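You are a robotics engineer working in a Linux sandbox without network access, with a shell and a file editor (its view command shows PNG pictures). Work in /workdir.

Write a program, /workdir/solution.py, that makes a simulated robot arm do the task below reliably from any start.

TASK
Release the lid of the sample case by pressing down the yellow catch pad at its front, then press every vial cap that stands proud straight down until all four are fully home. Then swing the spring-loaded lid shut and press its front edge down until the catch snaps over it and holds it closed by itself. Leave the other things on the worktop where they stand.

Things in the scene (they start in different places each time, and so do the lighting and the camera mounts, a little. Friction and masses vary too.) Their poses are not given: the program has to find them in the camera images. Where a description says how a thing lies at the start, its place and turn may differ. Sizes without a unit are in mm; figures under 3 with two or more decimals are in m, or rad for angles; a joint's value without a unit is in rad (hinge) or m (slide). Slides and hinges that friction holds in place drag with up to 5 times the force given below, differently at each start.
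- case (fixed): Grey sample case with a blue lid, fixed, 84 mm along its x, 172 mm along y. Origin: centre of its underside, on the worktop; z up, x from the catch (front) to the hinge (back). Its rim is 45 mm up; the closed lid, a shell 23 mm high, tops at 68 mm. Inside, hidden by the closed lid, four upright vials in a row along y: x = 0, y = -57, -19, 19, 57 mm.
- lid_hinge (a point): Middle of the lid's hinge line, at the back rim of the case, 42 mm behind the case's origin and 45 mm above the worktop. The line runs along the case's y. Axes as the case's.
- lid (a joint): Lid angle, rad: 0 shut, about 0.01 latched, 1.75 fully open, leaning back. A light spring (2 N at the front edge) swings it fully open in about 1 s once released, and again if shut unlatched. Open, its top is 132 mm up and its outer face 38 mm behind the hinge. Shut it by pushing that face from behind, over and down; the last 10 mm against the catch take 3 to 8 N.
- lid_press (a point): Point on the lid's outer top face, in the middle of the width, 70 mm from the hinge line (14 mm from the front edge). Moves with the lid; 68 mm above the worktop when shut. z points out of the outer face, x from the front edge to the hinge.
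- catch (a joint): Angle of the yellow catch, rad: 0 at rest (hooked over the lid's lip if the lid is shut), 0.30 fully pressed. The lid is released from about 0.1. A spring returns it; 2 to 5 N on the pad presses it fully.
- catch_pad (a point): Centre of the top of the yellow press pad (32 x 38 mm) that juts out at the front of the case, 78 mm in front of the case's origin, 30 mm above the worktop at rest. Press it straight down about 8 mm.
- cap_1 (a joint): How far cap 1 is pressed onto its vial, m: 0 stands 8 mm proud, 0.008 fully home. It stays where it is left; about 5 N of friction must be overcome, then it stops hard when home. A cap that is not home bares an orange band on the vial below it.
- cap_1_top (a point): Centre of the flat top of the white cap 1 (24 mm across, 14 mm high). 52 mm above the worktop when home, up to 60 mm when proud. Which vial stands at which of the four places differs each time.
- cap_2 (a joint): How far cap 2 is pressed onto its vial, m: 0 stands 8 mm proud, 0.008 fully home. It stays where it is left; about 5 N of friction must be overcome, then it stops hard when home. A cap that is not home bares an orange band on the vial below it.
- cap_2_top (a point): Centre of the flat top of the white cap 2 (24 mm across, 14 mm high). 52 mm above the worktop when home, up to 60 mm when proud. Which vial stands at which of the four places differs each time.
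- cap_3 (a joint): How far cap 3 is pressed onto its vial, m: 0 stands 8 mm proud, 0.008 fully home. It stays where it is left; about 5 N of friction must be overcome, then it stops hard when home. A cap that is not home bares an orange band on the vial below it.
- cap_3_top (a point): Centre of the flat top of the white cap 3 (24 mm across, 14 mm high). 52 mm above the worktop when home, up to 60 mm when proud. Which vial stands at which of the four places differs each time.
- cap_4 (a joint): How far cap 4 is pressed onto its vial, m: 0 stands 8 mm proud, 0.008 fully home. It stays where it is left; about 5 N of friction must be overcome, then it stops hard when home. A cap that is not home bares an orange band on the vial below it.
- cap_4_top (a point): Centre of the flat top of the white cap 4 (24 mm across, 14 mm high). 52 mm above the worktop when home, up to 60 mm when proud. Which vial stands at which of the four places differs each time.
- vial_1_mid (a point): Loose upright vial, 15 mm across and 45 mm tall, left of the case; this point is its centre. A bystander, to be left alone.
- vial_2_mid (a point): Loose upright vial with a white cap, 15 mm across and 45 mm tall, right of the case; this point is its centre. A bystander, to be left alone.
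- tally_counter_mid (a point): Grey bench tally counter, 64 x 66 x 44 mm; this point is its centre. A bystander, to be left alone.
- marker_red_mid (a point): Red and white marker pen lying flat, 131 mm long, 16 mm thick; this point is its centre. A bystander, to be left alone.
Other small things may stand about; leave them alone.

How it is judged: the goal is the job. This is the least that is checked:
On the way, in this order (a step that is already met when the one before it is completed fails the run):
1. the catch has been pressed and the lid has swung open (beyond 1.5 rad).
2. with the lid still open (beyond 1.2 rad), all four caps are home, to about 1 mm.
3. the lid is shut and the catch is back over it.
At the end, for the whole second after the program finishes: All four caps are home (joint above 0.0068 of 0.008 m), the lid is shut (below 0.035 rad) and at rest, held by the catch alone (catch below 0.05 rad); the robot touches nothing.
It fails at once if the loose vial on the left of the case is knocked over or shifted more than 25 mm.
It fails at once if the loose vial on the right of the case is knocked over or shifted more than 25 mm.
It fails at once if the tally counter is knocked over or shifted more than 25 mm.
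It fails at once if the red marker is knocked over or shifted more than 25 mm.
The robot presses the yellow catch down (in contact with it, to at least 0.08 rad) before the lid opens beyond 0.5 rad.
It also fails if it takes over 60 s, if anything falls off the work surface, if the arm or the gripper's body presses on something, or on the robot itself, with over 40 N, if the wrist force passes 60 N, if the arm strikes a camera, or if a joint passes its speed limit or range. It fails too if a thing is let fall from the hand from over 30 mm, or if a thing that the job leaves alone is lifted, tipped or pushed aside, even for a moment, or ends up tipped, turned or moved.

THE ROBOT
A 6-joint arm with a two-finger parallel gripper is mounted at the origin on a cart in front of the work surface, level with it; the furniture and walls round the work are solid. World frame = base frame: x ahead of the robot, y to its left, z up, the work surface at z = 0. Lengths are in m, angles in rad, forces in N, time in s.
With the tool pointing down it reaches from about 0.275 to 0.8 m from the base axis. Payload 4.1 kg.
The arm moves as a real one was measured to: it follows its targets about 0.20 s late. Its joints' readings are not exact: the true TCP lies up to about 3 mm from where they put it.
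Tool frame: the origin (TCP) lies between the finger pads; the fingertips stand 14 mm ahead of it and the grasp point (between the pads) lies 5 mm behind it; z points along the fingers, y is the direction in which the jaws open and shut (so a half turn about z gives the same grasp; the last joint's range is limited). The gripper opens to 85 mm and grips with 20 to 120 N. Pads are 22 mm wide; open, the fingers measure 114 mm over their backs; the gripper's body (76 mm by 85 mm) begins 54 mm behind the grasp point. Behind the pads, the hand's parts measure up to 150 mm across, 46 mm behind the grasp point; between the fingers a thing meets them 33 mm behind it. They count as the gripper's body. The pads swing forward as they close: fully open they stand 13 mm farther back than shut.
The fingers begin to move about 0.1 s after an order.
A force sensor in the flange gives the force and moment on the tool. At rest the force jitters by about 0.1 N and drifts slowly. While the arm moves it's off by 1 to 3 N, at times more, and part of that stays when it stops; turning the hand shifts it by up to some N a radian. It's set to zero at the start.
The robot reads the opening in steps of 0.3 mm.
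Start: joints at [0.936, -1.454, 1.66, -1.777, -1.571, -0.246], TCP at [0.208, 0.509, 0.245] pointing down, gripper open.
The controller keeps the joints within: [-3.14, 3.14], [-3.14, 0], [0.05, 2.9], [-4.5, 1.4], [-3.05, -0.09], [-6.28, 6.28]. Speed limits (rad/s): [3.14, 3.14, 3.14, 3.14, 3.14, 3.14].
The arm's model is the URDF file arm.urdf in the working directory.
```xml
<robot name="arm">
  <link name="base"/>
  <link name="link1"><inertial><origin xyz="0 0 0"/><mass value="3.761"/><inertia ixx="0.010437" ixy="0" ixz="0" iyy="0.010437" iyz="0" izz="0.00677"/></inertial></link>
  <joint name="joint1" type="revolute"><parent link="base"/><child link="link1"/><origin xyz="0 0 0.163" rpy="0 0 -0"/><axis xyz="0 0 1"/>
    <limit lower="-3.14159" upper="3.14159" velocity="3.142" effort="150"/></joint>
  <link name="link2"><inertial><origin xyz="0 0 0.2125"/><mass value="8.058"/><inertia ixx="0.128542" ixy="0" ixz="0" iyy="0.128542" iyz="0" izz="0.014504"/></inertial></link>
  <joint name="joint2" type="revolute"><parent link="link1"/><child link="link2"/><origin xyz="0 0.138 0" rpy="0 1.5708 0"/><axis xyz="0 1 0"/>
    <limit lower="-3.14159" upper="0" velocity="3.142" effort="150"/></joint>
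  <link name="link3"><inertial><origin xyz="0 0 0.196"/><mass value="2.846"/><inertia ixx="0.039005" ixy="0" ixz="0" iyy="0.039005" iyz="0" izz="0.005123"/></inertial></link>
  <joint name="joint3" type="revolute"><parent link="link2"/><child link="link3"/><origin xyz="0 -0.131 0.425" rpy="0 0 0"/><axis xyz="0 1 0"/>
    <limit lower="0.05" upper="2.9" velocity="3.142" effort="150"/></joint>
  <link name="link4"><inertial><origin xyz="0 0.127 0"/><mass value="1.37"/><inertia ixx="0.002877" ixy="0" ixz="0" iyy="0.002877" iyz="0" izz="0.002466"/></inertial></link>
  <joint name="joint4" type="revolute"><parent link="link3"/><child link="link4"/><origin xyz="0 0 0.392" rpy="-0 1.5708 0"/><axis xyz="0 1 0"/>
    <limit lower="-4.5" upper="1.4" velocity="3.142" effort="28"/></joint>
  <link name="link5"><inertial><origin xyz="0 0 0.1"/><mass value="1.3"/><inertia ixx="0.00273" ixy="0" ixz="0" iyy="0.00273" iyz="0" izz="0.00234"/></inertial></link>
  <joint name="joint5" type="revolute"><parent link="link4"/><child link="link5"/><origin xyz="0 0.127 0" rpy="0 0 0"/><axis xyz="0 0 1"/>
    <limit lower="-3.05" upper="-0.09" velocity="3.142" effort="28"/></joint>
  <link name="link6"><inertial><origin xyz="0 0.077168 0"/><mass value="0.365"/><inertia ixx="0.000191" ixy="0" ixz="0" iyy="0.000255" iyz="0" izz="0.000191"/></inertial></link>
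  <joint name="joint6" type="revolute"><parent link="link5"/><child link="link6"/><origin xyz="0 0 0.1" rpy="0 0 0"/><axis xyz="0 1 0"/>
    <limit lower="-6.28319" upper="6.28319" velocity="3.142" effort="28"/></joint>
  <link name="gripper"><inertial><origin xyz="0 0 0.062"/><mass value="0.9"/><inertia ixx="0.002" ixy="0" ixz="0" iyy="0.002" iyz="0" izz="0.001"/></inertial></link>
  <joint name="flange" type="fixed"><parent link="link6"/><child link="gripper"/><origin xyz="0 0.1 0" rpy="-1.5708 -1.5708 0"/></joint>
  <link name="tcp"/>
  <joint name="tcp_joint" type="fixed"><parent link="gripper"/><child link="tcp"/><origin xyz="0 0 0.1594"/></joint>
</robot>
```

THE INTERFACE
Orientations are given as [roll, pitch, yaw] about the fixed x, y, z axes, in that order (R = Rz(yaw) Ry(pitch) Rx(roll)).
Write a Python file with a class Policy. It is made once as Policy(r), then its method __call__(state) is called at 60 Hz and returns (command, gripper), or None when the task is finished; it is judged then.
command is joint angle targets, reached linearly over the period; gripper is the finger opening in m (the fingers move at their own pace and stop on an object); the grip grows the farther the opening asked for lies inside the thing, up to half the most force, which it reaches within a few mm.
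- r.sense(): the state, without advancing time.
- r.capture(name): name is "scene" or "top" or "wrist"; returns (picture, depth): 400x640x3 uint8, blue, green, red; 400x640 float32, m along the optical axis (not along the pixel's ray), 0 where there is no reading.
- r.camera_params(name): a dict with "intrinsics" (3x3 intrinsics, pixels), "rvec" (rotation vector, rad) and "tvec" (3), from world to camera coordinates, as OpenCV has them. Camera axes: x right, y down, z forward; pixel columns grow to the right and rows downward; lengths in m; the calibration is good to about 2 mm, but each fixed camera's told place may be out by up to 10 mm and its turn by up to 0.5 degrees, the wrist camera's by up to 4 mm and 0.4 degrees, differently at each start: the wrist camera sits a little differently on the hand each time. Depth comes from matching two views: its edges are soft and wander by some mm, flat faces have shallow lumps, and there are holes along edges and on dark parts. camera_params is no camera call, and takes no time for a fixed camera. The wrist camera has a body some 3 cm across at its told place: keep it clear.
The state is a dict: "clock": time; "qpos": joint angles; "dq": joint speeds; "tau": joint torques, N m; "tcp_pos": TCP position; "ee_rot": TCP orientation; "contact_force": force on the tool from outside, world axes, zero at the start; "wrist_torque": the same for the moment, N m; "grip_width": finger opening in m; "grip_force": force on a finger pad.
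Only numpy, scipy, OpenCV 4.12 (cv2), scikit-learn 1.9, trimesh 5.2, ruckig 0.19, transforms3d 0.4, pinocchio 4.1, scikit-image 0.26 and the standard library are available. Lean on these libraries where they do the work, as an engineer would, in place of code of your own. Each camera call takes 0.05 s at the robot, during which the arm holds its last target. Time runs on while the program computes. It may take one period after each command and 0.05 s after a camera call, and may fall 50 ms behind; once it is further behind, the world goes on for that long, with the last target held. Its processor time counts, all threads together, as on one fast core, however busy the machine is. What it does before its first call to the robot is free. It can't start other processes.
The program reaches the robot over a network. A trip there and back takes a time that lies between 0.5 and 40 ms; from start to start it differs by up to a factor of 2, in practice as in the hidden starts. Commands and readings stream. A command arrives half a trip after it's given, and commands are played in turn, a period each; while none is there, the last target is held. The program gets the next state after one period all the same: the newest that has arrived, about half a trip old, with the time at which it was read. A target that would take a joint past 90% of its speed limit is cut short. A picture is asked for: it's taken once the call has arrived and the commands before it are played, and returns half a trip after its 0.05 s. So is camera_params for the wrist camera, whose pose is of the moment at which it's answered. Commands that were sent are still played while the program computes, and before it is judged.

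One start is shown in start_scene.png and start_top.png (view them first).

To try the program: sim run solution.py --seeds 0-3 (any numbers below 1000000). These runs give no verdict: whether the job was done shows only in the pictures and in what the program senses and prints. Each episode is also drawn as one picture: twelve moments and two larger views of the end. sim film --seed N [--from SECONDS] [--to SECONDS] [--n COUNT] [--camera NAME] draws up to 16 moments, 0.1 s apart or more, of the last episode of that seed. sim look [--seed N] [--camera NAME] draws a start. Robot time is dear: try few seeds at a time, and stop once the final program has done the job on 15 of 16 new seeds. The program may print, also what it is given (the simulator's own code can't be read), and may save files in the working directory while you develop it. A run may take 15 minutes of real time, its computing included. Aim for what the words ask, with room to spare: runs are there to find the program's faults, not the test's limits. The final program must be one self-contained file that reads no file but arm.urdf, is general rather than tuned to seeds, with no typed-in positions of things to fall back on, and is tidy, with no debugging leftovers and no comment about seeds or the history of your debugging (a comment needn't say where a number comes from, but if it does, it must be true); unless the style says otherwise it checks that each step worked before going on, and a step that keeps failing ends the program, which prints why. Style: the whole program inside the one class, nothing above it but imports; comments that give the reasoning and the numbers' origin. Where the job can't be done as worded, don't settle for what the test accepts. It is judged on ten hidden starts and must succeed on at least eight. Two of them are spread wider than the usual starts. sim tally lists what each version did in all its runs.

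View /workdir/start_scene.png

View /workdir/start_top.png

```bash
cd /workdir; ls -la; sim --help; sim run --help; sim look --help; nproc
```

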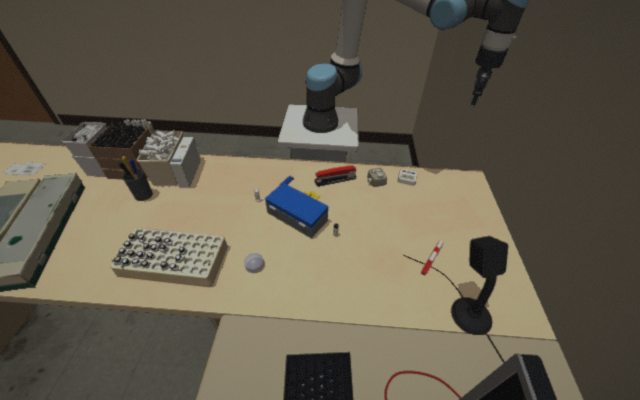

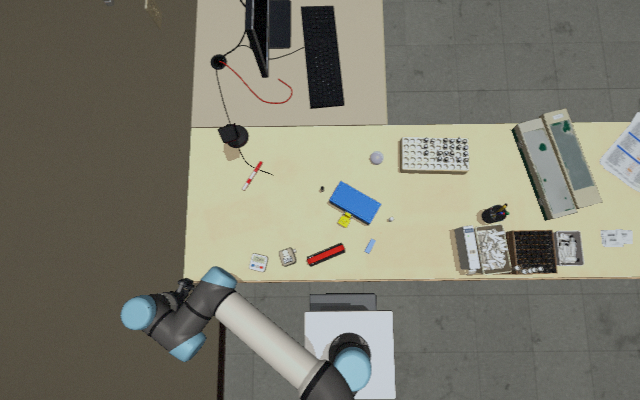

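```text
total 728
drwxr-xr-x  3 agent agent   4096 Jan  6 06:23 .
drwxr-xr-x 23 root  root    4096 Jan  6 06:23 ..
-rw-r--r--  1 agent agent   2853 Jan  1  1970 arm.urdf
drwxr-xr-x  2 agent agent   4096 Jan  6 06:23 pics
-rw-r--r--  1 agent agent 342985 Jan  1  1970 start_scene.png
-rw-r--r--  1 agent agent 382280 Jan  1  1970 start_top.png
usage: sim [-h] {run,look,film,tally} ...

positional arguments:
  {run,look,film,tally}

options:
  -h, --help            show this help message and exit
usage: sim run [-h] [--seeds SEEDS] [--film] program

positional arguments:
  program

options:
  -h, --help     show this help message and exit
  --seeds SEEDS
  --film
usage: sim look [-h] [--seed SEED] [--camera CAMERA]

options:
  -h, --help       show this help message and exit
  --seed SEED
  --camera CAMERA
4
```

```bash
cd /workdir; for s in 1 2 3 4 5 6; do sim look --seed $s --camera top; done; sim look --seed 1 --camera wrist; ls pics; sim film --help
```

```text
picture: /workdir/pics/look_1.png
picture: /workdir/pics/look_2.png
picture: /workdir/pics/look_3.png
picture: /workdir/pics/look_4.png
picture: /workdir/pics/look_5.png
picture: /workdir/pics/look_6.png
picture: /workdir/pics/look_7.png
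look_1.png
look_2.png
look_3.png
look_4.png
look_5.png
look_6.png
look_7.png
usage: sim film [-h] [--seed SEED] [--from START] [--to STOP] [--n N]
                [--camera CAMERA]

options:
  -h, --help       show this help message and exit
  --seed SEED
  --from START
  --to STOP
  --n N
  --camera CAMERA
```

```bash
cd /workdir; python3 -c "
import cv2,numpy as np
im=[cv2.imread(f'pics/look_{i}.png') for i in range(1,8)]
print([i.shape for i in im])
cv2.imwrite('m.png',np.vstack([np.hstack(im[0:2]),np.hstack(im[2:4]),np.hstack(im[4:6])]))"
```

View /workdir/m.png

View /workdir/pics/look_7.png

```text
[(400, 640, 3), (400, 640, 3), (400, 640, 3), (400, 640, 3), (400, 640, 3), (400, 640, 3), (400, 640, 3)]
```

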